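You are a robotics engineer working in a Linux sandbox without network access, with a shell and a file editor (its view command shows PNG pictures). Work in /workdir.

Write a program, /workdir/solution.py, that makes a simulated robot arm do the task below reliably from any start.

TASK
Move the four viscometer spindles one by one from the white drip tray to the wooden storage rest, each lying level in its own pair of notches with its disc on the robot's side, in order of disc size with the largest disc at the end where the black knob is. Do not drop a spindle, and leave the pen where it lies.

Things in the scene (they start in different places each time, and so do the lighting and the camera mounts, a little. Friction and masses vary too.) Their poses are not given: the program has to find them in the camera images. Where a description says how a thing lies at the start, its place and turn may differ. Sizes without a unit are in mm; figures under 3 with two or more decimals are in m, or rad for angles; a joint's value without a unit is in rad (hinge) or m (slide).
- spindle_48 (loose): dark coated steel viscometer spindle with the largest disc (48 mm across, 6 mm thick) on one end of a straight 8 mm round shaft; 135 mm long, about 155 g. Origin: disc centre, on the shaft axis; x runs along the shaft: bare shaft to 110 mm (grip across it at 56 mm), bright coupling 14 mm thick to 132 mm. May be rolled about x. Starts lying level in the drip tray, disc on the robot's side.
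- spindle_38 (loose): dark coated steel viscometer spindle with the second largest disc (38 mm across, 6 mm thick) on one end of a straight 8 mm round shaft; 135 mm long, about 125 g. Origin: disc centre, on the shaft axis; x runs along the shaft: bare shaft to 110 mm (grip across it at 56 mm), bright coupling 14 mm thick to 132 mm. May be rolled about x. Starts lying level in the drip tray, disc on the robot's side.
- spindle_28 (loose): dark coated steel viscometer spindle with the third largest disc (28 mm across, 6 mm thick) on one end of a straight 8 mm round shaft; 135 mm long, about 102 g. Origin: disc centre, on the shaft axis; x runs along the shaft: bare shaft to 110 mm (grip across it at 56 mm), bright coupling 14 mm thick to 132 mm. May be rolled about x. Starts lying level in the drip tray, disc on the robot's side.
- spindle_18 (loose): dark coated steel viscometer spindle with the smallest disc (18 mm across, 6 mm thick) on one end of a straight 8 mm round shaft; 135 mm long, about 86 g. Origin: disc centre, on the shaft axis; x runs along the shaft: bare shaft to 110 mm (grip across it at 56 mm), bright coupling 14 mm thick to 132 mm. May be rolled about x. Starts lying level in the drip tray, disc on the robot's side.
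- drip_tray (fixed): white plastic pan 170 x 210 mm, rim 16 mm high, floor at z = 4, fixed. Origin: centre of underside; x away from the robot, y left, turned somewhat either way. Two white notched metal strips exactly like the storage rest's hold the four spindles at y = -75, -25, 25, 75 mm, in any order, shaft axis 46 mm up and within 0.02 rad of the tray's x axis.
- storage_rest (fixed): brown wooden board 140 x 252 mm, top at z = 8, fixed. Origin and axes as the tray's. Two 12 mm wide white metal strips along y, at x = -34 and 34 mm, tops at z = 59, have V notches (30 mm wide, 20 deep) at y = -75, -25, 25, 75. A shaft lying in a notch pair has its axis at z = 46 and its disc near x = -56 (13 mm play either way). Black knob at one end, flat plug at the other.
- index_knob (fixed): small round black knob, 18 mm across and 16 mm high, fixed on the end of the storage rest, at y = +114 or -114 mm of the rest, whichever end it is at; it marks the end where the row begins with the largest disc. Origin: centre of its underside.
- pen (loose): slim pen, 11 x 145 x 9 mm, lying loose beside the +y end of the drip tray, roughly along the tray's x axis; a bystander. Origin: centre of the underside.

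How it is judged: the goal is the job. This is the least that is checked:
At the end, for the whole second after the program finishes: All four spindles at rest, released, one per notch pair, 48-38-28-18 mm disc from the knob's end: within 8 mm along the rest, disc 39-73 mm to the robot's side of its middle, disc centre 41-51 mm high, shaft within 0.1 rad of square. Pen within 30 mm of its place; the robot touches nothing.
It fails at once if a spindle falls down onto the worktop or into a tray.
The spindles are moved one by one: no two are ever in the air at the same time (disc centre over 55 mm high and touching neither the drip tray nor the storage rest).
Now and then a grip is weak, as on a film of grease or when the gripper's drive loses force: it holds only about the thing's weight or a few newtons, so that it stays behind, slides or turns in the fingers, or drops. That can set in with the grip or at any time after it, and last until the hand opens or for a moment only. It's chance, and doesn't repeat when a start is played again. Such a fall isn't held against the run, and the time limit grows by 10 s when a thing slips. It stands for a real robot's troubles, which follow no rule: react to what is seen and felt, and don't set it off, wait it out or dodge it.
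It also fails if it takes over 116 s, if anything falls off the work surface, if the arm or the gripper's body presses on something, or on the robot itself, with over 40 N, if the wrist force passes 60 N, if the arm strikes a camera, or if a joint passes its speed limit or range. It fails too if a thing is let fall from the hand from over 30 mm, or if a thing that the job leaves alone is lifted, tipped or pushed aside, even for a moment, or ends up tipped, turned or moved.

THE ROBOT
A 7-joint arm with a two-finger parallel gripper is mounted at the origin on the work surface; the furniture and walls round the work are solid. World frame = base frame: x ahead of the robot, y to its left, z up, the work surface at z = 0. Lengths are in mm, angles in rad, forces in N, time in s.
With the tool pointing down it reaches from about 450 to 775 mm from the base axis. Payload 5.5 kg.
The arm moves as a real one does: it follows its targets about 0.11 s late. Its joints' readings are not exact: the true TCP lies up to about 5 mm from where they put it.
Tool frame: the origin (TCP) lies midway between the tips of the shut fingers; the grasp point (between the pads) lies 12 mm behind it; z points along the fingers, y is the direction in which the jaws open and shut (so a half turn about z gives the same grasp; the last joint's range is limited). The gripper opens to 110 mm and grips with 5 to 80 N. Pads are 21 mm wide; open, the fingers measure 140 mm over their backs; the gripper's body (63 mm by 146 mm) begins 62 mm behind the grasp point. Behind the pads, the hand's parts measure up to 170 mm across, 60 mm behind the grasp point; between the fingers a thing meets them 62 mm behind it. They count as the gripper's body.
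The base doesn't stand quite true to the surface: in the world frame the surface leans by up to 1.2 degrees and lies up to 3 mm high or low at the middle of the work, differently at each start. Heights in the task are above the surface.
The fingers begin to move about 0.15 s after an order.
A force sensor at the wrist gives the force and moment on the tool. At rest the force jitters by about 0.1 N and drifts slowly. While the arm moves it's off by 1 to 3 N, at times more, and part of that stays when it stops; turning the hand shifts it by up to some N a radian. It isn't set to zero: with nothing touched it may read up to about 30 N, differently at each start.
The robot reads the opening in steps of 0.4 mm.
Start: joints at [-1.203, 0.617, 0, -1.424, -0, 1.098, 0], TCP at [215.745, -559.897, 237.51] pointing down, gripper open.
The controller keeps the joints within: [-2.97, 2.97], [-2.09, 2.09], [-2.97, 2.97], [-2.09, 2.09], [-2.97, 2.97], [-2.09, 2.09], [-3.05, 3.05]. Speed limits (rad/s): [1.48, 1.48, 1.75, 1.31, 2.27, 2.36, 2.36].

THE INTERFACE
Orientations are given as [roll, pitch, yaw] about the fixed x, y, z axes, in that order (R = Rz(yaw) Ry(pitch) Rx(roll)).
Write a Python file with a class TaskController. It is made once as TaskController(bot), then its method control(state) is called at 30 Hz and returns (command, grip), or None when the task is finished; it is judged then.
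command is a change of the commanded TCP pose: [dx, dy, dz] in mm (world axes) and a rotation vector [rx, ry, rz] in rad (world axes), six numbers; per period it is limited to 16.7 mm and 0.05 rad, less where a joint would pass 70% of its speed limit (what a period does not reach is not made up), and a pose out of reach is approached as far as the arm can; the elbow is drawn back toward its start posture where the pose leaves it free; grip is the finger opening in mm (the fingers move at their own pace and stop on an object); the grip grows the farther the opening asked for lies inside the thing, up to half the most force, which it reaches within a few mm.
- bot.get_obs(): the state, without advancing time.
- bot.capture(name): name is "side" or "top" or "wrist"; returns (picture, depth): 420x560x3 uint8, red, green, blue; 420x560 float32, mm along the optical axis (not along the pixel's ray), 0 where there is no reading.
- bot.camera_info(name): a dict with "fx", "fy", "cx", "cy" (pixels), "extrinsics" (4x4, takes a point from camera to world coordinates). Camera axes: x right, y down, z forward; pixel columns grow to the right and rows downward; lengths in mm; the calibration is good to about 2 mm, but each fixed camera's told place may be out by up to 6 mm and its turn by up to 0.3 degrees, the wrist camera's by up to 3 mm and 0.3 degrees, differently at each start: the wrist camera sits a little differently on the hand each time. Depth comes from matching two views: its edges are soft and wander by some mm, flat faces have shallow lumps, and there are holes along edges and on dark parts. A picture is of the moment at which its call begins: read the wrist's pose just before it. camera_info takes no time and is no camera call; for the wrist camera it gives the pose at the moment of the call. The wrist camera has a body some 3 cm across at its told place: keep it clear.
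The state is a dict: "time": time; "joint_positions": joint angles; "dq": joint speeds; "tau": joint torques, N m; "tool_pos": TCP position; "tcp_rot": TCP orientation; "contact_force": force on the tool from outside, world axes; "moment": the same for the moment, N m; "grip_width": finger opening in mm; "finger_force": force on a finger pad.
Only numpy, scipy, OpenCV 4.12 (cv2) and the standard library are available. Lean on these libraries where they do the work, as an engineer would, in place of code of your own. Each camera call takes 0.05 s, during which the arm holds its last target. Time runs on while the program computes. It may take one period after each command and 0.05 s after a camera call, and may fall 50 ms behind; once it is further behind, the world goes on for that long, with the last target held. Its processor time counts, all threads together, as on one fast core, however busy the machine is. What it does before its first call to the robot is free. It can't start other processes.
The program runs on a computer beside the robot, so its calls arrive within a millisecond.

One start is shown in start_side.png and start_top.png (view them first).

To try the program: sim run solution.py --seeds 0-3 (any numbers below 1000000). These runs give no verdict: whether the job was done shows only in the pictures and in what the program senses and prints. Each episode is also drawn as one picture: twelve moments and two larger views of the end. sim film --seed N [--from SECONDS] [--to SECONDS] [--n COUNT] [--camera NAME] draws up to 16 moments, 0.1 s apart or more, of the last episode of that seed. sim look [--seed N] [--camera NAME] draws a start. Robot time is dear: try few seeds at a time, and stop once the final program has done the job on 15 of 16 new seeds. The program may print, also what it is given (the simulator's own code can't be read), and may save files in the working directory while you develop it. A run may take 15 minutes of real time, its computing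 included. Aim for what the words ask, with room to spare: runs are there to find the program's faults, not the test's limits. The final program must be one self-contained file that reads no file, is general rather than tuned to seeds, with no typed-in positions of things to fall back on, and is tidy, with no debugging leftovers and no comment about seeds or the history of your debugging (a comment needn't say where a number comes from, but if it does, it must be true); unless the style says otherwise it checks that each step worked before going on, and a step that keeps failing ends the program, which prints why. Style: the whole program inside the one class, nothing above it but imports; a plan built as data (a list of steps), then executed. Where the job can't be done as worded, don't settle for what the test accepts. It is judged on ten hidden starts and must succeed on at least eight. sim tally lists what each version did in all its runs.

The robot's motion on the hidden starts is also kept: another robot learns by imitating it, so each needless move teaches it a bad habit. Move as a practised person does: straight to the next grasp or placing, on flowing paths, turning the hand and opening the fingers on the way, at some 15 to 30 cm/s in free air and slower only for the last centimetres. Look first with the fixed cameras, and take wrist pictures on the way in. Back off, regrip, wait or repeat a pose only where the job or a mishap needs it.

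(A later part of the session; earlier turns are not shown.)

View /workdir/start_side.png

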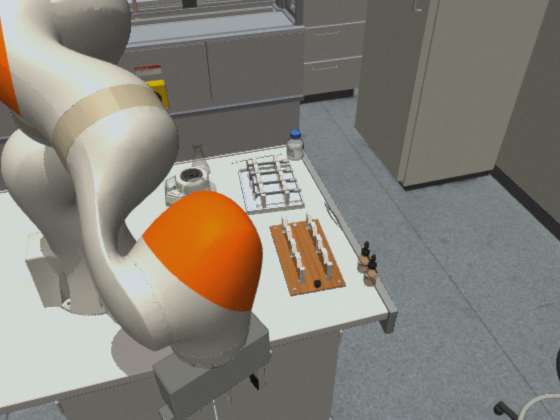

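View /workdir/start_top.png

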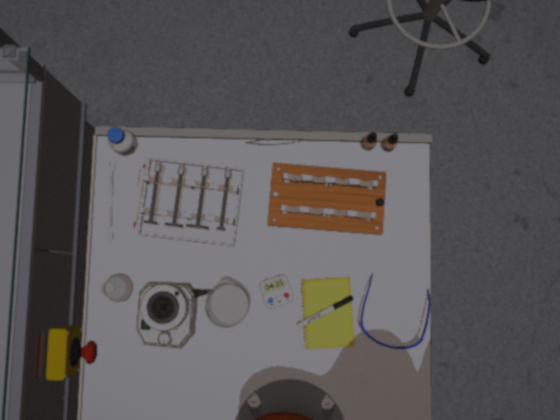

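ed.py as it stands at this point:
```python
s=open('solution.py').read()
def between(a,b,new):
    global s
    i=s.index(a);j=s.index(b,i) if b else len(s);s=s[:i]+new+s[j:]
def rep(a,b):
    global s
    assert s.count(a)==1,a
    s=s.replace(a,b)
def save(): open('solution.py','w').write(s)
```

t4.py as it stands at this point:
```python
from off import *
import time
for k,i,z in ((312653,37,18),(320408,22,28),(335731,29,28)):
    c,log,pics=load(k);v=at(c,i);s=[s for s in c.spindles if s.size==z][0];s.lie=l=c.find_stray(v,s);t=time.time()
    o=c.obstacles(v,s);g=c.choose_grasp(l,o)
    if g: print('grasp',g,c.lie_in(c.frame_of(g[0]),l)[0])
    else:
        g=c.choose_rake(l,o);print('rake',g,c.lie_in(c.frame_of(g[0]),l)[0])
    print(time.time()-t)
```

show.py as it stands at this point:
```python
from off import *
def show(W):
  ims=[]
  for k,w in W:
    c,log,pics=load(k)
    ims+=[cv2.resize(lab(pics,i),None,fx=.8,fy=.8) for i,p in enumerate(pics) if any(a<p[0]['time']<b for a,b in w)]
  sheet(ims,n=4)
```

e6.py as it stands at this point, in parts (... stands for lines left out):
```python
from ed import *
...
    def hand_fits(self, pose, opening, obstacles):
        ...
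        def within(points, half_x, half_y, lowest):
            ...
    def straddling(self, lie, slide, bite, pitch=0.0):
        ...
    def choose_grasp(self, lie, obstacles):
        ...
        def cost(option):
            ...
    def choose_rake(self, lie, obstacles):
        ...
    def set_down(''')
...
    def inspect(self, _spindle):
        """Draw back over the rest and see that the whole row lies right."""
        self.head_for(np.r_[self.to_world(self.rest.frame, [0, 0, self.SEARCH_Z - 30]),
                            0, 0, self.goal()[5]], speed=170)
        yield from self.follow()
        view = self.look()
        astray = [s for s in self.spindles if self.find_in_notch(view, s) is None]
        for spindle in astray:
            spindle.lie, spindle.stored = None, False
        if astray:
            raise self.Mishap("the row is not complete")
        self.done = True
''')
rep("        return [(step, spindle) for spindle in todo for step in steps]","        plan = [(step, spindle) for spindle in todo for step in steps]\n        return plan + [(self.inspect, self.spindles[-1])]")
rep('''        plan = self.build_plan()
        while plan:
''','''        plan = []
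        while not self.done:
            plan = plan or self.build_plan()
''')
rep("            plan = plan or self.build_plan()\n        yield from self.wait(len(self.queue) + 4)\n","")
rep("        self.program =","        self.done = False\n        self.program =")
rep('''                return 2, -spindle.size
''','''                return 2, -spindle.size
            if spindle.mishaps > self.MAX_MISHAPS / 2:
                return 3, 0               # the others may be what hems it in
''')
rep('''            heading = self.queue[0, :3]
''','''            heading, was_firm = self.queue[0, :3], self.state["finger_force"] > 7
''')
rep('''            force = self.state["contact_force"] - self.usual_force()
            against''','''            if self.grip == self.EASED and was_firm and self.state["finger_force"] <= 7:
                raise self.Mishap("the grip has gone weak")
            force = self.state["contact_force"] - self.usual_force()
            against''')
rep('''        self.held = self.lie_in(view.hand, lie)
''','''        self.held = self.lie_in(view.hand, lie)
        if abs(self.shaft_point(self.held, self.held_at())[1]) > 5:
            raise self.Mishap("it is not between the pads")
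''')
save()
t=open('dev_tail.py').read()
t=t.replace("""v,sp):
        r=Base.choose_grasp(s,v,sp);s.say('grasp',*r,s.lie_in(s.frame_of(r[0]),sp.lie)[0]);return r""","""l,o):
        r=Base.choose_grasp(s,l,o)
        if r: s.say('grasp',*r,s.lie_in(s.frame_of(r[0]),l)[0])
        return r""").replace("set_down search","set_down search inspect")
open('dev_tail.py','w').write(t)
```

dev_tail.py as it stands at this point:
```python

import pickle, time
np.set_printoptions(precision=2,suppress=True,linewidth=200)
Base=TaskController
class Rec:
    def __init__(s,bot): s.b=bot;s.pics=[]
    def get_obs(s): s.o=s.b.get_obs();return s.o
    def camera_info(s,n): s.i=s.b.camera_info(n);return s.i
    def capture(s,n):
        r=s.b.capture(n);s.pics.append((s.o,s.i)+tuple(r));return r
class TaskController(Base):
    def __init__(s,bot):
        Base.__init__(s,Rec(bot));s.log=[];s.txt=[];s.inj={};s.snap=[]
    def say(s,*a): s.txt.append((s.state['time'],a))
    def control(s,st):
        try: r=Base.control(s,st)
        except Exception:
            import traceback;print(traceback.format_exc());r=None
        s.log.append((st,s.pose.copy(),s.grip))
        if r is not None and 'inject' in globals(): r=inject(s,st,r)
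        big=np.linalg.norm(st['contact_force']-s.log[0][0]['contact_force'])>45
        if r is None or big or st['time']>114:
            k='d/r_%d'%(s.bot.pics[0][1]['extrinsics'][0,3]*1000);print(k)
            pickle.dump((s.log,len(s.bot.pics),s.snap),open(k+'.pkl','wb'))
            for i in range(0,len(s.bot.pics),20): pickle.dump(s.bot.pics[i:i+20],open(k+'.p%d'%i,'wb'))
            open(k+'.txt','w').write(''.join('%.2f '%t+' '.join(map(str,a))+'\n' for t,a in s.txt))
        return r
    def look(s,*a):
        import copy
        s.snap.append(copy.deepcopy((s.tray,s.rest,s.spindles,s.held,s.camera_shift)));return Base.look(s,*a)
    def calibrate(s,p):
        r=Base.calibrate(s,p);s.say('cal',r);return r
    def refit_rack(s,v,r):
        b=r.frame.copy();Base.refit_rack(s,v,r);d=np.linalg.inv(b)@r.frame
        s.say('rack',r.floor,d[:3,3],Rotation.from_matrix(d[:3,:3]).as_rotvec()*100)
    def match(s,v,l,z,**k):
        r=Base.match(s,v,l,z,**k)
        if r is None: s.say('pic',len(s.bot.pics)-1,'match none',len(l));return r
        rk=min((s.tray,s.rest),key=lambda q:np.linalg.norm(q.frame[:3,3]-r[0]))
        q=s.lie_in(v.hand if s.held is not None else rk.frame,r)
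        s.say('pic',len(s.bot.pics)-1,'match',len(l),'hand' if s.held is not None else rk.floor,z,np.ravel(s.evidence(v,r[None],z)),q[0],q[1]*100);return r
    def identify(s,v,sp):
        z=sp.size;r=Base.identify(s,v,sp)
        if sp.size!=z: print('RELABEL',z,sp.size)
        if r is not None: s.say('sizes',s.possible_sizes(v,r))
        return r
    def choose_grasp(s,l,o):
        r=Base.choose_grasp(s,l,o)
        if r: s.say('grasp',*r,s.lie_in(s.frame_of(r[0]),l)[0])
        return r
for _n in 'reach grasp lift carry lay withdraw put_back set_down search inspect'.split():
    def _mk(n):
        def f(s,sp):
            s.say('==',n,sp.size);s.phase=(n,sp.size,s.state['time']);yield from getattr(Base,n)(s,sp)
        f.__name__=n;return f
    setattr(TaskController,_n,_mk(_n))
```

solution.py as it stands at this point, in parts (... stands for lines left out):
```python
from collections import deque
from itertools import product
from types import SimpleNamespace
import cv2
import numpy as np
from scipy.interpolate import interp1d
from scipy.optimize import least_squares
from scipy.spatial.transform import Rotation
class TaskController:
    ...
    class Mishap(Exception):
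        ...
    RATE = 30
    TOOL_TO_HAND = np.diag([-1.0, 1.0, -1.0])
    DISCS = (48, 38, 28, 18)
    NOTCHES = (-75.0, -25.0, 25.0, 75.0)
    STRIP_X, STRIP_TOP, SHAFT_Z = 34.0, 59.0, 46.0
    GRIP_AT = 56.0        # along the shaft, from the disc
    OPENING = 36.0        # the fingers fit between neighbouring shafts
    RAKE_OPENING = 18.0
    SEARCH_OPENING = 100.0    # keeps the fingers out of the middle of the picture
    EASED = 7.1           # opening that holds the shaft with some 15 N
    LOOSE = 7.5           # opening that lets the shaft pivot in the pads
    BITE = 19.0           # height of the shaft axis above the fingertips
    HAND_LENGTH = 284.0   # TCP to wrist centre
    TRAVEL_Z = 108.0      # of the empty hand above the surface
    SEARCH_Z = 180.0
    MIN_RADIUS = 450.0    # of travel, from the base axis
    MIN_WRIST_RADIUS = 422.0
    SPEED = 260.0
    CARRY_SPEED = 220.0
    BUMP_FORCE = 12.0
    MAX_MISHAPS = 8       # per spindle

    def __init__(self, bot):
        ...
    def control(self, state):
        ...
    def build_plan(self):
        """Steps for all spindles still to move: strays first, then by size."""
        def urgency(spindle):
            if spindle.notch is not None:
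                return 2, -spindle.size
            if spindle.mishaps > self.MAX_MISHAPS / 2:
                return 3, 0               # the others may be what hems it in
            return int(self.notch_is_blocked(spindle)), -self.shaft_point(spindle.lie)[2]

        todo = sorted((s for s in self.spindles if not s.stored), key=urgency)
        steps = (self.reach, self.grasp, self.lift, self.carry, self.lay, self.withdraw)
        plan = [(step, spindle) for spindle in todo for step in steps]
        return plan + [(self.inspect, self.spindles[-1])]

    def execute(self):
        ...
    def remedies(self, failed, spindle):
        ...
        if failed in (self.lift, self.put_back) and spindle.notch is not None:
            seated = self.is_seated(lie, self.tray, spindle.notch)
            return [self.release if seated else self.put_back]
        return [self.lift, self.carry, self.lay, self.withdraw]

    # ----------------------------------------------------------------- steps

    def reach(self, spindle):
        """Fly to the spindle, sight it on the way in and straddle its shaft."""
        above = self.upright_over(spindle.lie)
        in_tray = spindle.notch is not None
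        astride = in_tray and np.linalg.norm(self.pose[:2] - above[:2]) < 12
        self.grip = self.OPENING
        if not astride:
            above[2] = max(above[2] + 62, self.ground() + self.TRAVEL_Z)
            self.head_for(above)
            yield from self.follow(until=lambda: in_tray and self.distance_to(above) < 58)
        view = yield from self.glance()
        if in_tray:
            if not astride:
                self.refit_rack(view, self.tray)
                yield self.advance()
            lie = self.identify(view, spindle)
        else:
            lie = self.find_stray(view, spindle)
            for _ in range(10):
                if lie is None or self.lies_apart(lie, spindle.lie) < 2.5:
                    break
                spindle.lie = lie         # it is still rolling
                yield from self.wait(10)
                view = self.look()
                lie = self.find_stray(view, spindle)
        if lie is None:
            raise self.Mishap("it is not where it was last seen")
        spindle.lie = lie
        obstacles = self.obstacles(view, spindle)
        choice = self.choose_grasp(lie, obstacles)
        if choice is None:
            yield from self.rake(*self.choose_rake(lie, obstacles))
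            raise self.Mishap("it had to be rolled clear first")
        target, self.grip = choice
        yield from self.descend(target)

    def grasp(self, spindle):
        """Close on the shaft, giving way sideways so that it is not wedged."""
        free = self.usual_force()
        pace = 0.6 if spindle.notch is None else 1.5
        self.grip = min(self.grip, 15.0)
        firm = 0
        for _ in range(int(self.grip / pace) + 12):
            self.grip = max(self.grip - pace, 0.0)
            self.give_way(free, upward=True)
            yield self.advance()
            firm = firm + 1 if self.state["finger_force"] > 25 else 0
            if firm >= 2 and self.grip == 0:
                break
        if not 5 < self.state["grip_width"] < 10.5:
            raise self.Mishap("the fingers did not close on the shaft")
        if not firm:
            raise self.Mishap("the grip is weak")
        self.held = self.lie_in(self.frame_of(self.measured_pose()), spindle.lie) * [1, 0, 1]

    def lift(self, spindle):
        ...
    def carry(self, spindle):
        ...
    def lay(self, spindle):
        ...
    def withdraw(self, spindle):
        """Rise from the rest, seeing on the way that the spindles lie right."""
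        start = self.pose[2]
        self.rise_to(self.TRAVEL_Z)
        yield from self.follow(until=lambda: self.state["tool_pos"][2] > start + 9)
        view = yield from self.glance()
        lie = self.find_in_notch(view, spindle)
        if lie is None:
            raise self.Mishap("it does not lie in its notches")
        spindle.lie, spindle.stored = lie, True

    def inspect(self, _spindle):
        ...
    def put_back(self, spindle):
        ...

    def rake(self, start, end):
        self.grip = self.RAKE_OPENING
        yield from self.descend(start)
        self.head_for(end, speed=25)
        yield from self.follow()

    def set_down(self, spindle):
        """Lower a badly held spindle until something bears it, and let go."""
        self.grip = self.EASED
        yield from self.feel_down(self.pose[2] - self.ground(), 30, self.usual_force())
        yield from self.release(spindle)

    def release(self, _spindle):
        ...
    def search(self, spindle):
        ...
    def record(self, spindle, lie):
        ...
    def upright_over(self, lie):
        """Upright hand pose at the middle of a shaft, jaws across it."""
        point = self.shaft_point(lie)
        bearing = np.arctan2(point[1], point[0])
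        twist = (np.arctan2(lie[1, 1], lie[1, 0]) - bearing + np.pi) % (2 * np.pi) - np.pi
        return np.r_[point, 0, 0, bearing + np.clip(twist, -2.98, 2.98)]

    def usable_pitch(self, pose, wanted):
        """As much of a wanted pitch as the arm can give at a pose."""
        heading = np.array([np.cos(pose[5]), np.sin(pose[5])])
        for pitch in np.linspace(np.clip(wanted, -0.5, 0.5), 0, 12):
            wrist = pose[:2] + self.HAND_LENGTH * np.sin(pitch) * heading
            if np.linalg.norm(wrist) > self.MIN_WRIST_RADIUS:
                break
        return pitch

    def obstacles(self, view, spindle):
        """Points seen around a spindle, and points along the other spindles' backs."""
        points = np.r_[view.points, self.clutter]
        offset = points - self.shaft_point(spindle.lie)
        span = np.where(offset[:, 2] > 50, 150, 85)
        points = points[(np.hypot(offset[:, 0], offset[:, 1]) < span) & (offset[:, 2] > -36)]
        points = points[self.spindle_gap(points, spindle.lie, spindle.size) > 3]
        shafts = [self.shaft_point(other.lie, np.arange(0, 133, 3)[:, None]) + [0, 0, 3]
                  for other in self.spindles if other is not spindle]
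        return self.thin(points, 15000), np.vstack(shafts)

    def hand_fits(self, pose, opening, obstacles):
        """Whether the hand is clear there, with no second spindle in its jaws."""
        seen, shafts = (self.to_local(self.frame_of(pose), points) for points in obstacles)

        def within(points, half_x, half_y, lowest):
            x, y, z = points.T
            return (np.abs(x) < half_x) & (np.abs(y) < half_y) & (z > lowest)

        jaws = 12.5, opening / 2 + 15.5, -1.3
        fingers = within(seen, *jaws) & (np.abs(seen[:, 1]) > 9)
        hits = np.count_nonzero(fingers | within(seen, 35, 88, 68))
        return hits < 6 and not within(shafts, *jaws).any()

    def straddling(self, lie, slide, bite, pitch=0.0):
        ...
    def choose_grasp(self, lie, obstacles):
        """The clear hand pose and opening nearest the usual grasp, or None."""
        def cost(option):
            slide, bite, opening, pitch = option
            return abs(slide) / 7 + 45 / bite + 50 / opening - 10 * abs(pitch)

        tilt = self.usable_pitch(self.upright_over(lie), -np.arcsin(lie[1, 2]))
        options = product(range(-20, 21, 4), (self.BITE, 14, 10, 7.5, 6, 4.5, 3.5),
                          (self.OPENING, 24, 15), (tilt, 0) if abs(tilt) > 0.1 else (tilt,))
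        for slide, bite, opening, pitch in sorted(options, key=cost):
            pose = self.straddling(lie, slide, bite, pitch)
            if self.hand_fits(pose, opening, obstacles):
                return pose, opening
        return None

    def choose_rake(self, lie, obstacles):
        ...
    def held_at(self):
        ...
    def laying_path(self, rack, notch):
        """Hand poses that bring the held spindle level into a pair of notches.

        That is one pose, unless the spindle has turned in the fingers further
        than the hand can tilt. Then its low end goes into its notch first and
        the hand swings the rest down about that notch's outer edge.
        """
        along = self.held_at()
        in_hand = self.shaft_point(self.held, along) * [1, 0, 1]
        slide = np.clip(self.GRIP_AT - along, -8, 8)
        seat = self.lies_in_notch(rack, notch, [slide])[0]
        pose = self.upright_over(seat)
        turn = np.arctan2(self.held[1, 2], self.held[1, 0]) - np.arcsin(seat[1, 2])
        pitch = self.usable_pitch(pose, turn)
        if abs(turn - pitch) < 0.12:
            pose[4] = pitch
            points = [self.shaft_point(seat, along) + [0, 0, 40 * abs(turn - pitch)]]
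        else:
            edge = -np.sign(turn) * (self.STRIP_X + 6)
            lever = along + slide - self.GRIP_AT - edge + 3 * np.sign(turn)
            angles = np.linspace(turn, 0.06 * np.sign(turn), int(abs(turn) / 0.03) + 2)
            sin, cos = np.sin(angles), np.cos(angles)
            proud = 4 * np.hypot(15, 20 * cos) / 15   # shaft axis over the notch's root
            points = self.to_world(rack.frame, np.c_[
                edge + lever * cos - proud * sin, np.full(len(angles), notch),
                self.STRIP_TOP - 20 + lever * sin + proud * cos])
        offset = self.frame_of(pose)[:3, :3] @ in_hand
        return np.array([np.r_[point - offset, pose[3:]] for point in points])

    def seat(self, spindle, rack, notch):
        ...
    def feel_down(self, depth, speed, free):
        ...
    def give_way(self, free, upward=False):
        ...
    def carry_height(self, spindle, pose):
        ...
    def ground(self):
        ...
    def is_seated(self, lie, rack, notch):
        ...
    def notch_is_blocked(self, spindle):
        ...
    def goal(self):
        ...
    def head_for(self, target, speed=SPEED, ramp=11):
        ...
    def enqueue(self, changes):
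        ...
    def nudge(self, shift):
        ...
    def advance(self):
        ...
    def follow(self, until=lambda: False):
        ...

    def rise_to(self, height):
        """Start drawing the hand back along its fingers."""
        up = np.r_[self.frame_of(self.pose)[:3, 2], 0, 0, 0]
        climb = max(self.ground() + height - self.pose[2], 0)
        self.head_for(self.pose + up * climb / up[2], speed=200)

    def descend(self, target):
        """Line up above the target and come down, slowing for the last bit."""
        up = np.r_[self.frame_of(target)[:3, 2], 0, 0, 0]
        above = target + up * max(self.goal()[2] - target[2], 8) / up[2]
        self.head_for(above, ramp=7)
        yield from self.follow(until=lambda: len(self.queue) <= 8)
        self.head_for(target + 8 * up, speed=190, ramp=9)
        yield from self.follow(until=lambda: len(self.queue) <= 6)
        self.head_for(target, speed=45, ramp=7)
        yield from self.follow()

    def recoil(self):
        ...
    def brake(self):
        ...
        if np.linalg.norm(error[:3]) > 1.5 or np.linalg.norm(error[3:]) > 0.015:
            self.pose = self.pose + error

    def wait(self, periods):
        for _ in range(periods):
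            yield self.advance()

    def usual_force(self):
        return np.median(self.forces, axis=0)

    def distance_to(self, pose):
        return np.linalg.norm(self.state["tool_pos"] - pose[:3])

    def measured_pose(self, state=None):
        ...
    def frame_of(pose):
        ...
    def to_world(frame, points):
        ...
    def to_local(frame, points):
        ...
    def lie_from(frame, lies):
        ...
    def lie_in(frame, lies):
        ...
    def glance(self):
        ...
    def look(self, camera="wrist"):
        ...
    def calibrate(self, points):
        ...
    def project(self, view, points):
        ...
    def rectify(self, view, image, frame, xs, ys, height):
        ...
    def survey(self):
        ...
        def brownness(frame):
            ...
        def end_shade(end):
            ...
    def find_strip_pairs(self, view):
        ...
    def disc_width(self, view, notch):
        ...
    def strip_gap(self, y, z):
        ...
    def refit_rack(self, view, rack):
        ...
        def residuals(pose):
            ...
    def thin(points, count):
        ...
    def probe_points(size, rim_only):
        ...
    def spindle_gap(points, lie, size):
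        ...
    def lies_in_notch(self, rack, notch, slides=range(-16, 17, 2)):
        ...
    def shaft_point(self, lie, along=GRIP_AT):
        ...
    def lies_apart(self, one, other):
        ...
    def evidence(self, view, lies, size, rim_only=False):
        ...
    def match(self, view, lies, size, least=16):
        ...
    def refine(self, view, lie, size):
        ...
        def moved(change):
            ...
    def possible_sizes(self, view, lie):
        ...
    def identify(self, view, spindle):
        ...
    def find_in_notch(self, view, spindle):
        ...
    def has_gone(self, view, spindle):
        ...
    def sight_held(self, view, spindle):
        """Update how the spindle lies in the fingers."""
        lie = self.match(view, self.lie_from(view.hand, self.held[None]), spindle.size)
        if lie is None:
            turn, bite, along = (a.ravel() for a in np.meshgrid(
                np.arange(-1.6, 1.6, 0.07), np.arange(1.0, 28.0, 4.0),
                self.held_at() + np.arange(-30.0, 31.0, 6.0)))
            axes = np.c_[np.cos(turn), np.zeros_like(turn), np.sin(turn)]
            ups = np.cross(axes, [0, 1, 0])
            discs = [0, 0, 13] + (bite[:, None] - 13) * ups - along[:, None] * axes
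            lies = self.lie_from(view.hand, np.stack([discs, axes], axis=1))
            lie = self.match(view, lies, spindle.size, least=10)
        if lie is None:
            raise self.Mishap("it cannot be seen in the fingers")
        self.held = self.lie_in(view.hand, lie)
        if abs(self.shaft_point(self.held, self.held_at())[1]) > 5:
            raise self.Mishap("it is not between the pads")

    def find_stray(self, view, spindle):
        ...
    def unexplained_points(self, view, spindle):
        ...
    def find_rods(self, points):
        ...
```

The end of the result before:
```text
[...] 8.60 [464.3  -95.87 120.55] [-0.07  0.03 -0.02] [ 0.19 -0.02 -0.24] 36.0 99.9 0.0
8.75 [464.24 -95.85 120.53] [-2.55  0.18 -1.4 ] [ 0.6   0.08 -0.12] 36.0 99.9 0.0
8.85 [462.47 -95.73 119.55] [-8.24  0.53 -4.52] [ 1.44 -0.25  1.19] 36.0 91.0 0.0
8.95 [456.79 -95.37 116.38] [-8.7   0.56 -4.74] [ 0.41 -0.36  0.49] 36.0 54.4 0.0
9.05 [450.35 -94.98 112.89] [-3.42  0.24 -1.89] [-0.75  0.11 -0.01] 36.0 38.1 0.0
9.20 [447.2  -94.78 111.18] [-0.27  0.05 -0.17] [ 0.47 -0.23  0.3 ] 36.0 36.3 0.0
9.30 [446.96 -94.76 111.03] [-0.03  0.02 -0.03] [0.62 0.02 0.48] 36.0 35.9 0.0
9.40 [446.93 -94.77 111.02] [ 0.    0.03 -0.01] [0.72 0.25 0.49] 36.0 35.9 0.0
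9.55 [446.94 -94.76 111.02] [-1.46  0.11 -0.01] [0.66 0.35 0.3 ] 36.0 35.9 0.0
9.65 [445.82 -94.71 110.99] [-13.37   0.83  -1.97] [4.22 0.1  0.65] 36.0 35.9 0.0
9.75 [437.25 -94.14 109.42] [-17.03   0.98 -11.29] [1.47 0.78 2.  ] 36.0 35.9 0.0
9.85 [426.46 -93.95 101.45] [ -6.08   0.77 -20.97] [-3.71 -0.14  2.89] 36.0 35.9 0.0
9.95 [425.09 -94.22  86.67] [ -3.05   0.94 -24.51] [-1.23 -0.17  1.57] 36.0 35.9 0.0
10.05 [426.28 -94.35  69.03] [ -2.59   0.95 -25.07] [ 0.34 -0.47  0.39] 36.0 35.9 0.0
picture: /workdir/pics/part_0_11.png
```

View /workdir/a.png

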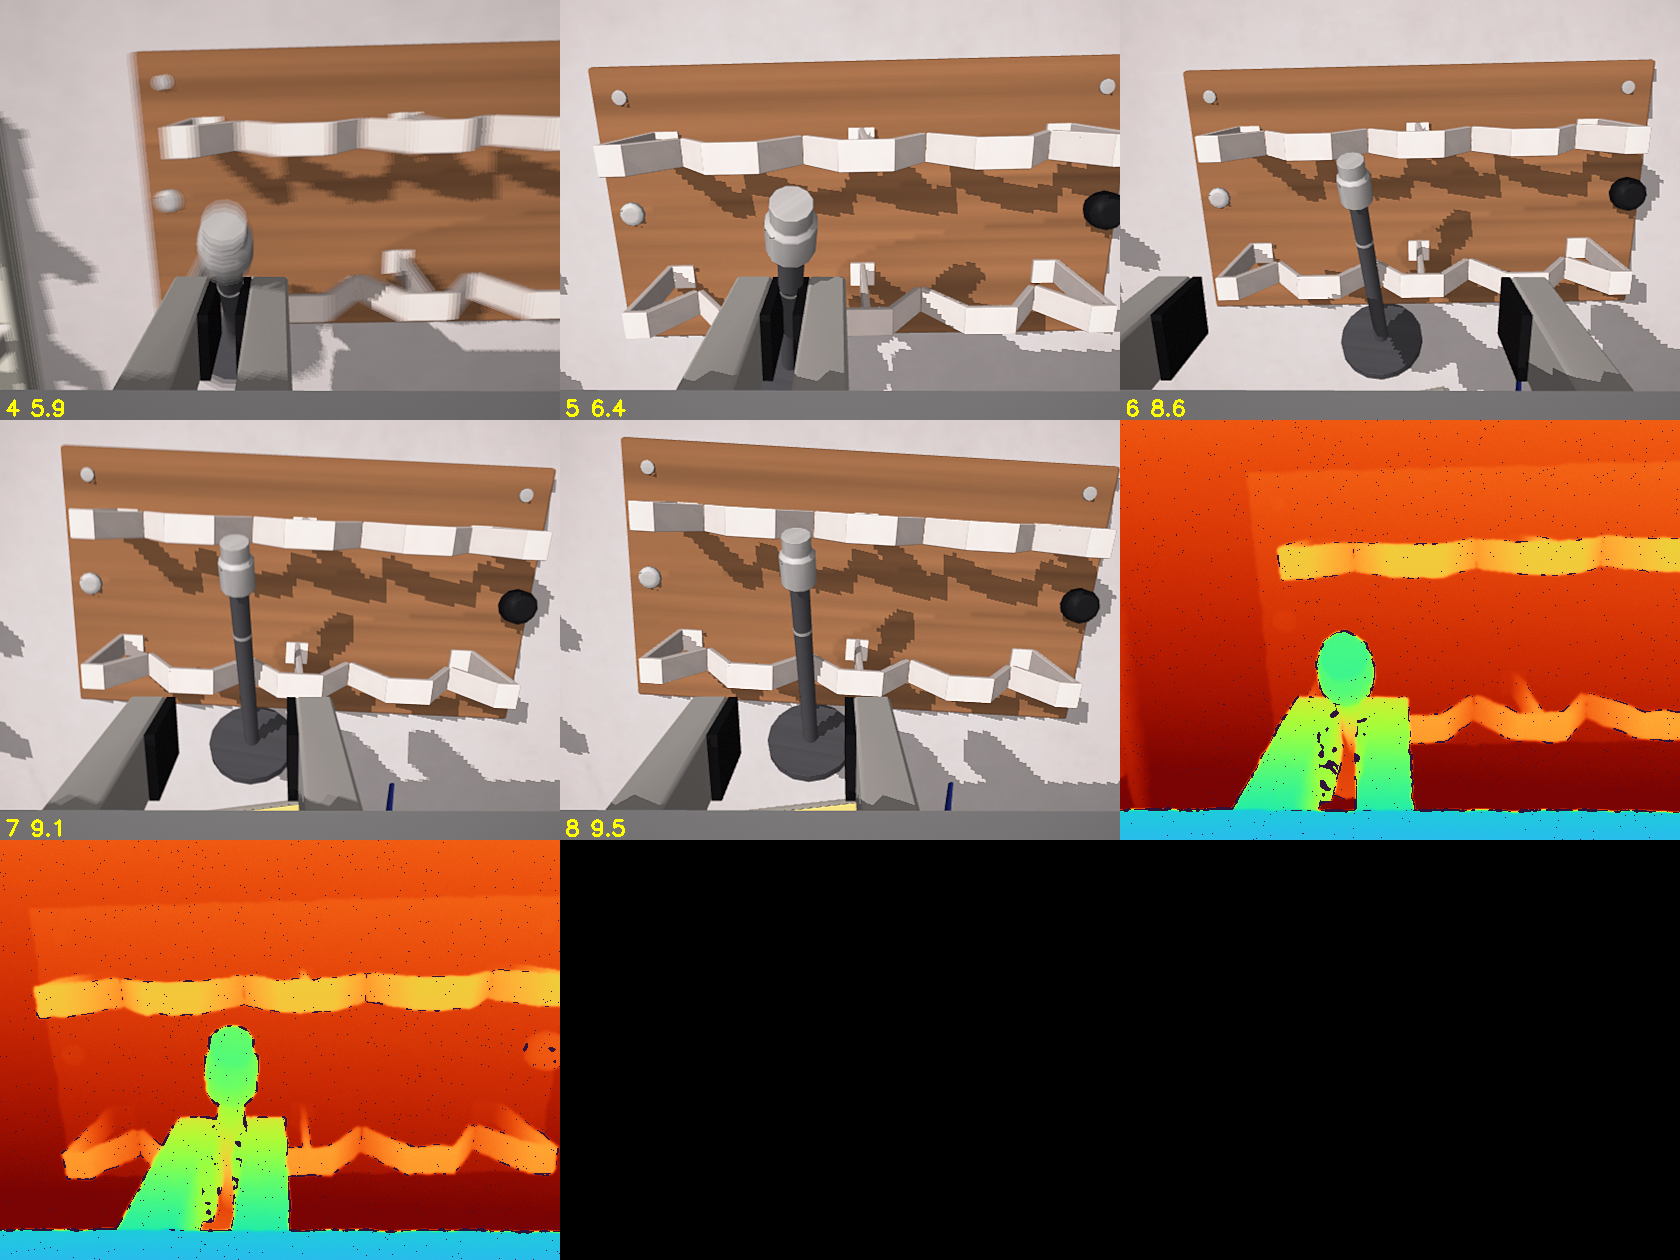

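```bash
cd /workdir; cat > e7.py <<'E'
from ed import *
between("    def usable_pitch","    def obstacles",'''    def within_reach(self, pose):
        """Whether the elbow can fold enough for a hand pose."""
        wrist = self.to_world(self.frame_of(pose), [0, 0, self.HAND_LENGTH])
        return np.linalg.norm(wrist[:2]) > self.MIN_WRIST_RADIUS

    def usable_pitch(self, pose, wanted):
        """As much of a wanted pitch as the arm can give at a pose."""
        pitches = np.linspace(np.clip(wanted, -0.5, 0.5), 0, 12)
        return next((p for p in pitches if self.within_reach(np.r_[pose[:4], p, pose[5]])), 0.0)

''')
rep("MIN_WRIST_RADIUS = 422.0","MIN_WRIST_RADIUS = 430.0")
rep('''opening, obstacles):
        """Whether the hand is clear there, with no second spindle in its jaws."""
''','''opening, obstacles, margin=0.0):
        """Whether the hand is clear there, with no second spindle in its jaws."""
        if not self.within_reach(pose):
            return False
''')
rep("jaws = 12.5, opening / 2 + 15.5, -1.3","jaws = 13 + margin, opening / 2 + 15.5 + margin, -1.3")
rep('''            slide, bite, opening, pitch = option
            return abs(slide) / 7 + 45 / bite + 50 / opening - 10 * abs(pitch)''','''            slide, bite, opening, pitch, margin = option
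            return abs(slide) / 7 + 45 / bite + 50 / opening - 10 * abs(pitch) - margin''')
rep("(self.OPENING, 24, 15), (tilt, 0) if abs(tilt) > 0.1 else (tilt,))","(self.OPENING, 24, 15), {tilt, 0.0}, (3.0, 0.0))")
rep("opening, pitch in sorted","opening, pitch, margin in sorted")
rep("self.hand_fits(pose, opening, obstacles):","self.hand_fits(pose, opening, obstacles, margin):")
rep("np.arange(1.0, 28.0, 4.0)","np.arange(-7.0, 28.0, 4.0)")
between("    def reach(","    def grasp(",'''    def reach(self, spindle):
        """Fly to a spindle in the tray, sight it on the way in and straddle its shaft."""
        above = self.viewpoint(spindle.lie)
        astride = np.linalg.norm(self.pose[:2] - above[:2]) < 12
        self.grip = self.OPENING
        if not astride:
            self.head_for(above)
            yield from self.follow(until=lambda: self.distance_to(above) < 58)
        yield from self.await_fingers()
        view = yield from self.glance()
        if not astride:
            self.refit_rack(view, self.tray)
            yield self.advance()
        spindle.lie = self.identify(view, spindle)
        choice = self.choose_grasp(spindle.lie, self.obstacles(view, spindle))
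        if choice is None:
            raise self.Mishap("there is no room for the fingers beside it")
        target, self.grip = choice
        yield from self.descend(target)

''')
between("    def rake(","    def set_down(",'''    def reach_stray(self, spindle):
        """Straddle a fallen spindle, or roll it into the open if it is hemmed in."""
        self.head_for(self.viewpoint(spindle.lie))
        yield from self.follow()
        for _ in range(10):
            view = self.look()
            lie = self.match(view, spindle.lie[None], spindle.size, least=27)
            if lie is None:
                lie = self.find_stray(view, spindle)
            if lie is None:
                raise self.Mishap("it is not where it was last seen")
            rolling = self.lies_apart(lie, spindle.lie) > 3
            spindle.lie = lie
            if not rolling:
                break
            yield from self.wait(10)
        obstacles = self.obstacles(view, spindle)
        choice, rake_end = self.choose_grasp(lie, obstacles), None
        if choice is None:
            rake_start, rake_end = self.choose_rake(lie, obstacles)
            choice = rake_start, self.RAKE_OPENING
        target, self.grip = choice
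        self.line_up(target)
        yield from self.await_fingers()
        yield from self.follow()
        yield from self.wait(4)
        if self.distance_to(self.pose) > 1.5:
            raise self.Mishap("the arm did not arrive above it")
        yield from self.descend(target, speed=110)
        if rake_end is not None:
            self.head_for(rake_end, speed=25)
            yield from self.follow()
            raise self.Mishap("it had to be rolled clear first")

''')
rep('''        steps = (self.reach, self.grasp, self.lift, self.carry, self.lay, self.withdraw)
        plan = [(step, spindle) for spindle in todo for step in steps]
''','''        plan = []
        for spindle in todo:
            reach = self.reach_stray if spindle.notch is None else self.reach
            steps = (reach, self.grasp, self.lift, self.carry, self.lay, self.withdraw)
            plan += [(step, spindle) for step in steps]
''')
rep('''    def within_reach''','''    def viewpoint(self, lie):
        """Hand pose from which the wrist camera sees a whole spindle."""
        pose = self.upright_over(lie)
        pose[2] = max(pose[2] + 62, self.ground() + self.TRAVEL_Z)
        pose[:2] *= max(self.MIN_WRIST_RADIUS / np.linalg.norm(pose[:2]), 1)
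        return pose

    def within_reach''')
between("    def descend","        yield from self.follow(until=lambda: len(self.queue) <= 6)",'''    def line_up(self, target):
        """Start for the place from which the fingers point straight at the target."""
        up = self.up_the_fingers(target)
        self.head_for(target + up * max(self.goal()[2] - target[2], 8) / up[2], ramp=7)

    def descend(self, target, speed=190):
        """Line up above the target and come down, slowing for the last bit."""
        self.line_up(target)
        yield from self.follow(until=lambda: len(self.queue) <= 8)
        self.head_for(target + 8 * self.up_the_fingers(target), speed, ramp=9)
''')
rep("        up = np.r_[self.frame_of(self.pose)[:3, 2], 0, 0, 0]\n","        up = self.up_the_fingers(self.pose)\n")
rep('''    def usual_force''','''    def await_fingers(self):
        """Let wide-open fingers get near the opening asked for."""
        excess = self.state["grip_width"] - self.grip
        if excess > 5:
            yield from self.wait(6 + int(excess / 9))

    def up_the_fingers(self, pose):
        return np.r_[self.frame_of(pose)[:3, 2], 0, 0, 0]

    def usual_force''')
rep('''        if lie is None:
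            return None
        sizes''','''        if lie is None:
            raise self.Mishap("it is not where it was last seen")
        sizes''')
save()
t=open('dev_tail.py').read().replace("'reach grasp","'reach reach_stray grasp").replace("    def choose_grasp","""    def laying_path(s,*a):
        r=Base.laying_path(s,*a)
        if len(r)>1: s.say('PIVOT',len(r),r[0],r[-1])
        return r
    def choose_grasp""")
open('dev_tail.py','w').write(t)
E
python3 e7.py; cat >> t4.py <<'E'
c,log,pics=load(294538);v=at(c,5);s=c.spindles[0]
o=TaskController.refine;R=[];c.refine=lambda *a:(R.append(o(c,*a)),R[-1])[1]
try: c.sight_held(v,s);print(c.held,c.held_at())
except Exception as e: print(e)
for l in R: print(c.lie_in(v.hand,l).ravel(),c.evidence(v,l[None],48))
v=at(c,8);s=c.spindles[0];g=c.choose_grasp(s.lie,c.obstacles(v,s));print(g,g and c.lie_in(c.frame_of(g[0]),s.lie))
E
python3 t4.py
```

```text
Traceback (most recent call last):
  File "/workdir/t4.py", line 5, in <module>
    o=c.obstacles(v,s);g=c.choose_grasp(l,o)
  File "/workdir/solution.py", line 364, in obstacles
    offset = points - self.shaft_point(spindle.lie)
                      ~~~~~~~~~~~~~~~~^^^^^^^^^^^^^
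  File "/workdir/solution.py", line 880, in shaft_point
    return lie[0] + along * lie[1]
           ~~~^^^
TypeError: 'NoneType' object is not subscriptable
```

```bash
cd /workdir; sed -i '3,9d' t4.py; python3 t4.py; wc -l solution.py; grep -n "    def " solution.py | awk '{print $3}' | cut -d'(' -f1 | sort | uniq -d
```

```text
[[-13.87  -1.55 -76.73]
 [  0.38   0.01   0.93]] 88.32981434378506
[-57.92   5.98 -51.08   0.73  -0.07   0.68] (array([7]), array([8]))
[-57.53   4.01 -51.19   0.72  -0.06   0.69] (array([6]), array([7]))
[-16.13  -0.49 -75.4    0.4   -0.     0.92] (array([36]), array([8]))
[-13.87  -1.55 -76.73   0.38   0.01   0.93] (array([39]), array([1]))
(array([424.19, -93.43,  17.51,   0.  ,   0.  ,  -0.06]), 15) [[-31.6    0.     1.76]
 [  0.88   0.     0.48]]
1049 solution.py
```

```bash
cd /workdir; sed -i 's/product(range(-20, 21, 4)/product(range(-24, 25, 4)/; s/np.clip(self.GRIP_AT - along, -8, 8)/np.clip(self.GRIP_AT - along, -10, 10)/' solution.py
cat > inj3.py <<'E'

_cg=TaskController.choose_grasp
def cg(s,l,o):
    r=_cg(s,l,o);z=s.phase[1]
    if s.phase[0]=='reach' and s.inj[z][1] is None: r[0][:3]+=l[1]*{48:0,38:8,28:-16,18:-10}[z]
    return r
TaskController.choose_grasp=cg
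def inject(s,st,r):
    I=s.inj
    if not I:
        g=np.random.default_rng(int(s.bot.pics[0][1]['extrinsics'][0,3]*1000))
        for z in (48,38,28,18): I[int(z)]=[g.uniform(.2,.5),None,g.uniform(7.82,7.9),g.uniform(.3,.5)]
    n,z,t=s.phase
    if z in I:
        if I[z][1] is None and n=='carry' and st['time']-t>I[z][0]: I[z][1]=st['time'];print('INJECT',z,np.array(I[z]))
        if I[z][1] and st['time']-I[z][1]<I[z][3]: return r[0],I[z][2]
    return r
E
rm d/r_*.txt; cat solution.py dev_tail.py inj3.py > dev.py && sim run dev.py --seeds 13-14; grep -h -B2 -A3 -E "== lay" d/r_*.txt | cut -c1-130
```

```text
seed 13: ran (12.92 s, 0.1 s of it while the program computed)
  peaks (forces smoothed over 0.04 s; joint_speed as a share of its limit): {'wrist_N': 48.26, 'joint_speed': 0.39}
  printed:
    3.9 s, lift, 48 mm spindle: the grip has gone weak.
    4.9 s, put_back, 48 mm spindle: the hand met something.
    INJECT 48 [0.36 7.2  7.87 0.37]
    7.8 s, carry, 48 mm spindle: it cannot be seen in the fingers.
    8.4 s, lift, 48 mm spindle: the hand met something.
    d/r_343834
    d/r_343834
    d/r_343834
    9.1 s, lift, 48 mm spindle: the hand met something.
    d/r_343834
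    d/r_343834
    d/r_343834
    d/r_343834
    d/r_343834
    d/r_343834
    d/r_343834
    d/r_343834
    d/r_343834
    9.7 s, carry, 48 mm spindle: the hand met something.
    10.2 s, carry, 48 mm spindle: the hand met something.
    10.8 s, lift, 48 mm spindle: the hand met something.
    11.3 s, carry, 48 mm spindle: the hand met something.
    Stopping: the 48 mm spindle keeps failing: the hand met something.
    d/r_343834
seed 14: ran (30.64 s, 0.07 s of it while the program computed)
  peaks (forces smoothed over 0.04 s; joint_speed as a share of its limit): {'wrist_N': 34.36, 'joint_speed': 0.58}
  printed:
    INJECT 48 [0.29 4.09 7.83 0.48]
    4.8 s, carry, 48 mm spindle: it has sagged in the fingers.
    INJECT 38 [ 0.29 11.93  7.88  0.49]
    12.6 s, carry, 38 mm spindle: the hand met something.
    d/r_291379
    18.9 s, reach, 28 mm spindle: the hand met something.
    20.2 s, release, 28 mm spindle: the fingers did not open.
    21.5 s, release, 28 mm spindle: the fingers did not open.
    22.7 s, release, 28 mm spindle: the fingers did not open.
    24.0 s, release, 28 mm spindle: the fingers did not open.
    25.3 s, release, 28 mm spindle: the fingers did not open.
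    26.5 s, release, 28 mm spindle: the fingers did not open.
    27.8 s, release, 28 mm spindle: the fingers did not open.
    29.1 s, release, 28 mm spindle: the fingers did not open.
    Stopping: the 28 mm spindle keeps failing: the fingers did not open.
    d/r_291379
seed 13 drawn, picture: /workdir/pics/film_29_13.png
seed 14 drawn, picture: /workdir/pics/film_29_14.png
2 run
6.72 pic 9 match 1 hand 48 [25  0] [-49.92   0.15  -5.98] [89.87  0.16 43.86]
6.81 rack 8.0 [2.24 1.39 1.14] [ 0.14 -0.19  0.81]
6.81 == lay 48
8.04 == withdraw 48
8.41 pic 10 match 17 8.0 48 [43  0] [-52.81  75.35  46.12] [100.    -0.35   0.06]
8.41 == reach 38
--
14.12 pic 17 match 1 hand 38 [21  0] [-41.37  -4.35 -39.19] [62.28  3.65 78.15]
14.21 rack 8.0 [ 0.13  0.19 -0.44] [0.08 0.11 0.07]
14.21 == lay 38
14.21 PIVOT 31 [479.19 171.9   61.26   0.     0.     0.07] [499.14 173.06  33.52   0.     0.     0.07]
16.27 == withdraw 38
16.64 pic 18 match 17 8.0 38 [32  0] [-64.91  24.91  46.05] [100.    -0.15  -0.08]
```

```bash
cd /workdir; python3 -c "
from show import *
show([(343834,[(4,5.3),(7.5,10.6)]),(291379,[(17,20)])])
trace(load(343834)[1],3.6,5.2,3);trace(load(343834)[1],7.5,10,3);trace(load(291379)[1],18.5,20,3)"; cut -c1-120 d/r_343834.txt | head -60
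```

View /workdir/a.png

```text
3.60 [ 480.34 -116.58   25.58] [ 0.03 -0.02 -0.  ] [ 0.69 -0.7   0.37] 3.0 18.9 0.0
3.70 [ 480.35 -116.59   25.56] [ 0.03 -0.01  0.01] [ 0.73 -0.58  0.14] 0.0 8.9 0.0
3.80 [ 480.38 -116.49   25.58] [ 0.   -0.07  0.34] [0.63 1.19 1.76] 0.0 7.0 40.0
3.90 [ 480.34 -116.49   25.88] [ 0.04 -0.07  4.52] [ 0.82 -0.39 -1.35] 0.0 7.4 22.4
4.00 [ 480.21 -116.51   28.91] [ 0.17 -0.05  8.41] [ 0.71 -0.8  -1.32] 0.0 7.8 5.5
4.10 [ 480.33 -116.55   34.82] [ 0.05 -0.01  3.55] [ 0.6  -0.45 -0.03] 0.0 7.8 5.4
4.20 [ 480.46 -116.57   37.75] [-0.08  0.01  0.62] [ 0.39 -0.01 -0.4 ] 0.0 7.8 5.3
4.30 [ 480.4  -116.55   38.27] [-0.02 -0.01  0.1 ] [ 0.8  -0.37 -0.23] 0.0 7.8 5.3
4.45 [ 480.34 -116.53   38.35] [ 0.12 -0.09  1.26] [ 0.48  0.46 -0.07] 7.1 7.8 5.3
4.55 [ 480.21 -116.56   39.23] [ 0.48 -0.24  4.16] [-0.35 -0.16 -1.47] 7.1 7.8 8.3
4.65 [ 480.5  -116.77   41.98] [ 0.08 -0.07  0.2 ] [ 0.92 -0.76 -0.84] 7.1 7.4 15.3
4.75 [ 480.82 -116.85   42.34] [-0.51  0.02 -3.84] [ 0.91 -0.53 -0.89] 7.1 7.4 15.5
4.85 [ 480.52 -116.79   39.66] [-0.31 -0.03 -2.7 ] [0.94 1.99 1.46] 7.1 7.4 15.8
4.95 [ 480.45 -116.49   38.26] [ 0.   -0.2   0.57] [-1.57  4.55 19.69] 7.1 7.4 15.6
5.05 [ 480.49 -116.48   38.71] [-0.04 -0.21  0.12] [0.71 2.79 1.86] 7.1 7.4 15.6
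5.15 [ 480.52 -116.51   38.82] [-0.06 -0.18  0.01] [1.25 2.26 0.76] 7.1 7.4 15.6
7.55 [494.95 -26.89  86.23] [ 4.06 29.54  0.04] [ 0.55 -0.77 -0.4 ] 0.0 7.8 1.4
7.65 [498.03  -5.28  86.23] [ 4.06 29.59  0.04] [ 0.64 -0.3  -1.07] 0.0 7.8 1.6
7.75 [501.12  16.38  86.22] [ 4.05 29.59  0.05] [ 0.75 -0.76 -0.61] 0.0 7.0 40.1
7.85 [504.3   38.58  86.22] [ 5.17 37.72  0.04] [ 0.1  -2.77 -1.09] 0.0 7.0 40.0
8.00 [509.07  68.52  86.34] [ 1.64 16.44 -0.07] [  9.87 -26.65   1.41] 0.0 8.5 42.8
8.10 [511.3   79.89  86.47] [-0.6   5.07 -0.2 ] [ 20.76 -11.19  -3.65] 0.0 8.1 42.4
8.20 [512.84  83.36  86.7 ] [-2.14  1.6  -0.43] [ 26.71 -16.72 -10.53] 0.0 7.4 39.9
8.30 [513.62  84.08  86.83] [0.   0.   0.06] [ 34.14 -10.78 -13.52] 0.0 7.4 39.9
8.45 [514.63  84.62  87.21] [-0.19 -0.09 -0.12] [ 42.01  -6.55 -12.47] 0.0 7.0 39.9
8.55 [515.33  85.07  87.5 ] [-0.9  -0.53 -0.41] [41.42 -5.4  -8.59] 0.0 7.0 39.9
8.65 [515.69  85.28  87.61] [-1.25 -0.74 -0.52] [42.39 -4.71 -6.31] 0.0 7.0 39.9
8.80 [515.85  85.38  87.7 ] [-0.05 -0.04  0.31] [42.71 -4.38 -5.84] 0.0 7.0 39.9
8.90 [515.85  85.36  87.95] [-0.04 -0.02  4.5 ] [ 43.65  -4.32 -12.37] 0.0 7.0 39.9
9.00 [515.5   85.19  90.92] [ 0.3   0.15 13.44] [ 38.91  -8.05 -16.45] 0.0 7.0 40.0
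9.10 [514.16  85.01  98.02] [ 0.95  0.03 -4.88] [-4.13 -1.41  6.83] 0.0 7.0 40.0
9.20 [513.96  85.16  95.4 ] [ 1.15 -0.12 -2.27] [26.1  -5.52 36.29] 0.0 7.0 40.0
9.30 [514.43  85.05  94.09] [ 0.69 -0.01 -0.95] [28.05 -5.97 36.74] 0.0 7.0 40.0
9.45 [514.57  85.06  93.88] [ 0.55 -0.02  0.32] [28.2  -6.09 38.8 ] 0.0 7.0 40.0
9.60 [513.96  85.07  94.85] [1.05 1.4  7.99] [21.8  -4.12 23.79] 0.0 7.0 40.0
9.70 [510.98  86.06  99.27] [ 1.   -0.62 -2.06] [-0.15 -0.66  0.99] 0.0 7.0 40.0
9.80 [508.95  86.05  98.02] [ 3.02 -0.62 -0.81] [ 9.58 -1.5  13.42] 0.0 7.0 40.0
9.90 [509.44  85.72  97.2 ] [ 2.54 -0.29  0.01] [13.38 -0.98 21.69] 0.0 7.0 40.0
18.57 [ 476.67 -193.31  108.13] [ -7.21  -6.29 -18.38] [-1.62 -0.19  1.74] 36.0 35.9 0.0
18.68 [ 471.08 -198.5    95.09] [ -1.42  -1.07 -23.47] [-1.49 -1.05  1.12] 36.0 35.9 0.0
18.77 [ 470.03 -199.51   78.07] [ -0.17  -0.04 -24.46] [-0.17  0.56 -0.14] 36.0 35.9 0.0
18.88 [ 470.06 -199.62   60.34] [-0.04  0.04 -8.5 ] [  5.44   8.65 106.6 ] 36.0 35.9 60.7
18.98 [ 471.46 -199.61   53.1 ] [-1.4  -0.01  7.24] [ 21.66   1.44 -25.99] 36.0 35.9 11.5
19.07 [ 471.39 -199.56   58.7 ] [-1.33 -0.05  1.64] [ 16.36   2.61 -13.85] 36.0 35.9 8.0
19.18 [ 471.28 -199.58   60.17] [-1.22 -0.03  0.17] [ 15.19   1.96 -13.94] 36.0 35.9 7.6
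19.27 [ 471.23 -199.58   60.39] [-1.17 -0.03 -0.05] [ 15.45   2.21 -14.02] 39.9 35.9 7.5
19.38 [ 471.27 -199.64   60.43] [-1.21  0.03 -0.09] [15.36 -8.08 -7.9 ] 39.9 37.0 6.7
19.48 [ 471.34 -200.36   60.67] [-1.29  0.74 -0.33] [13.36 -8.53 -4.5 ] 39.9 39.6 5.9
19.57 [ 471.35 -200.42   60.7 ] [-1.29  0.81 -0.36] [13.44 -9.18 -5.52] 39.9 39.6 5.9
19.68 [ 471.33 -200.45   60.69] [-1.27  0.84 -0.35] [13.47 -9.01 -5.12] 39.9 39.6 5.9
19.77 [ 471.37 -200.44   60.71] [-1.32  0.82 -0.37] [13.76 -9.38 -5.33] 39.9 39.6 5.9
19.88 [ 471.34 -200.45   60.71] [-1.28  0.83 -0.37] [13.5  -9.12 -5.39] 39.9 39.6 5.9
19.98 [ 471.36 -200.46   60.71] [-1.3   0.85 -0.37] [13.6  -9.19 -5.32] 39.9 39.6 5.9
0.00 == reach 48
2.38 cal [-0.78  1.94 -2.83]
2.38 rack 4.0 [-4.83 -6.23 -7.09] [-0.57  0.12 -1.79]
2.47 pic 1 match 17 4.0 18 [54  0] [-56.55  25.34  45.8 ] [100.    -0.19  -0.11]
2.47 sizes [48]
2.47 grasp [ 480.38 -116.6    25.57    0.      0.01   -0.08] 36.0 [-56.  -0.  19.]
3.37 == grasp 48
3.77 == lift 48
4.33 pic 2 match none 1
4.33 pic 2 match 4554 hand 48 [24  0] [-55.48   0.13   5.67] [99.8  -0.07  6.26]
4.33 == put_back 48
5.18 pic 3 match 1 hand 48 [23  0] [-54.64  -0.42   3.35] [99.85  0.61  5.5 ]
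5.43 == reach 48
5.43 pic 4 match 17 4.0 18 [32  0] [-54.89  25.42  46.02] [100.     0.13   0.1 ]
5.43 sizes [48, 38, 28, 18]
5.43 grasp [ 482.09 -116.47   25.9     0.      0.01   -0.08] 36.0 [-56.   0.  19.]
6.02 == grasp 48
6.42 == lift 48
6.82 pic 5 match 1 hand 48 [22  0] [-56.03  -0.47  19.35] [100.     0.59  -0.23]
6.82 == carry 48
7.33 pic 6 match 1 hand 48 [22  0] [-55.8   -0.4   18.81] [100.     0.62   0.22]
7.85 pic 7 match none 1
7.85 pic 7 match none 4554
8.30 pic 8 match none 1
8.30 pic 8 match 4554 hand 48 [21  0] [-14.97  -0.38 -36.45] [36.92  1.65 92.92]
8.30 == lift 48
8.72 pic 9 match 1 hand 48 [21  1] [-15.04  -0.45 -36.37] [36.9   1.36 92.93]
8.72 == lift 48
9.37 pic 10 match 1 hand 48 [27  0] [-15.62   1.8  -35.05] [39.89 -1.81 91.68]
9.37 == lift 48
9.48 pic 11 match 1 hand 48 [27  2] [-15.03   1.83 -35.38] [40.1  -1.8  91.59]
9.48 == carry 48
9.48 PIVOT 40 [502.91 257.4  141.09   0.     0.    -0.18] [531.93 252.18  37.32   0.     0.    -0.18]
9.97 pic 12 match 1 hand 48 [29  0] [-15.34   0.98 -35.26] [39.89 -1.36 91.69]
9.97 == lift 48
10.08 pic 13 match 1 hand 48 [31  0] [-15.03   1.66 -35.28] [39.55 -1.99 91.82]
10.08 == carry 48
10.08 PIVOT 41 [502.97 257.38 140.99   0.     0.    -0.18] [532.22 252.13  37.16   0.     0.    -0.18]
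10.50 pic 14 match none 1
10.50 pic 14 match 4554 hand 48 [37  0] [-17.29  -0.8  -40.59] [41.34  0.86 91.05]
10.50 == lift 48
11.02 pic 15 match 1 hand 48 [41  0] [-17.26   0.79 -40.5 ] [41.29 -0.14 91.08]
11.02 == lift 48
11.23 pic 16 match 1 hand 48 [34  0] [-16.46   0.9  -40.95] [39.79 -0.19 91.74]
11.23 == carry 48
11.23 PIVOT 40 [502.11 257.54 146.66   0.     0.    -0.18] [531.27 252.3   37.6    0.     0.    -0.18]
```

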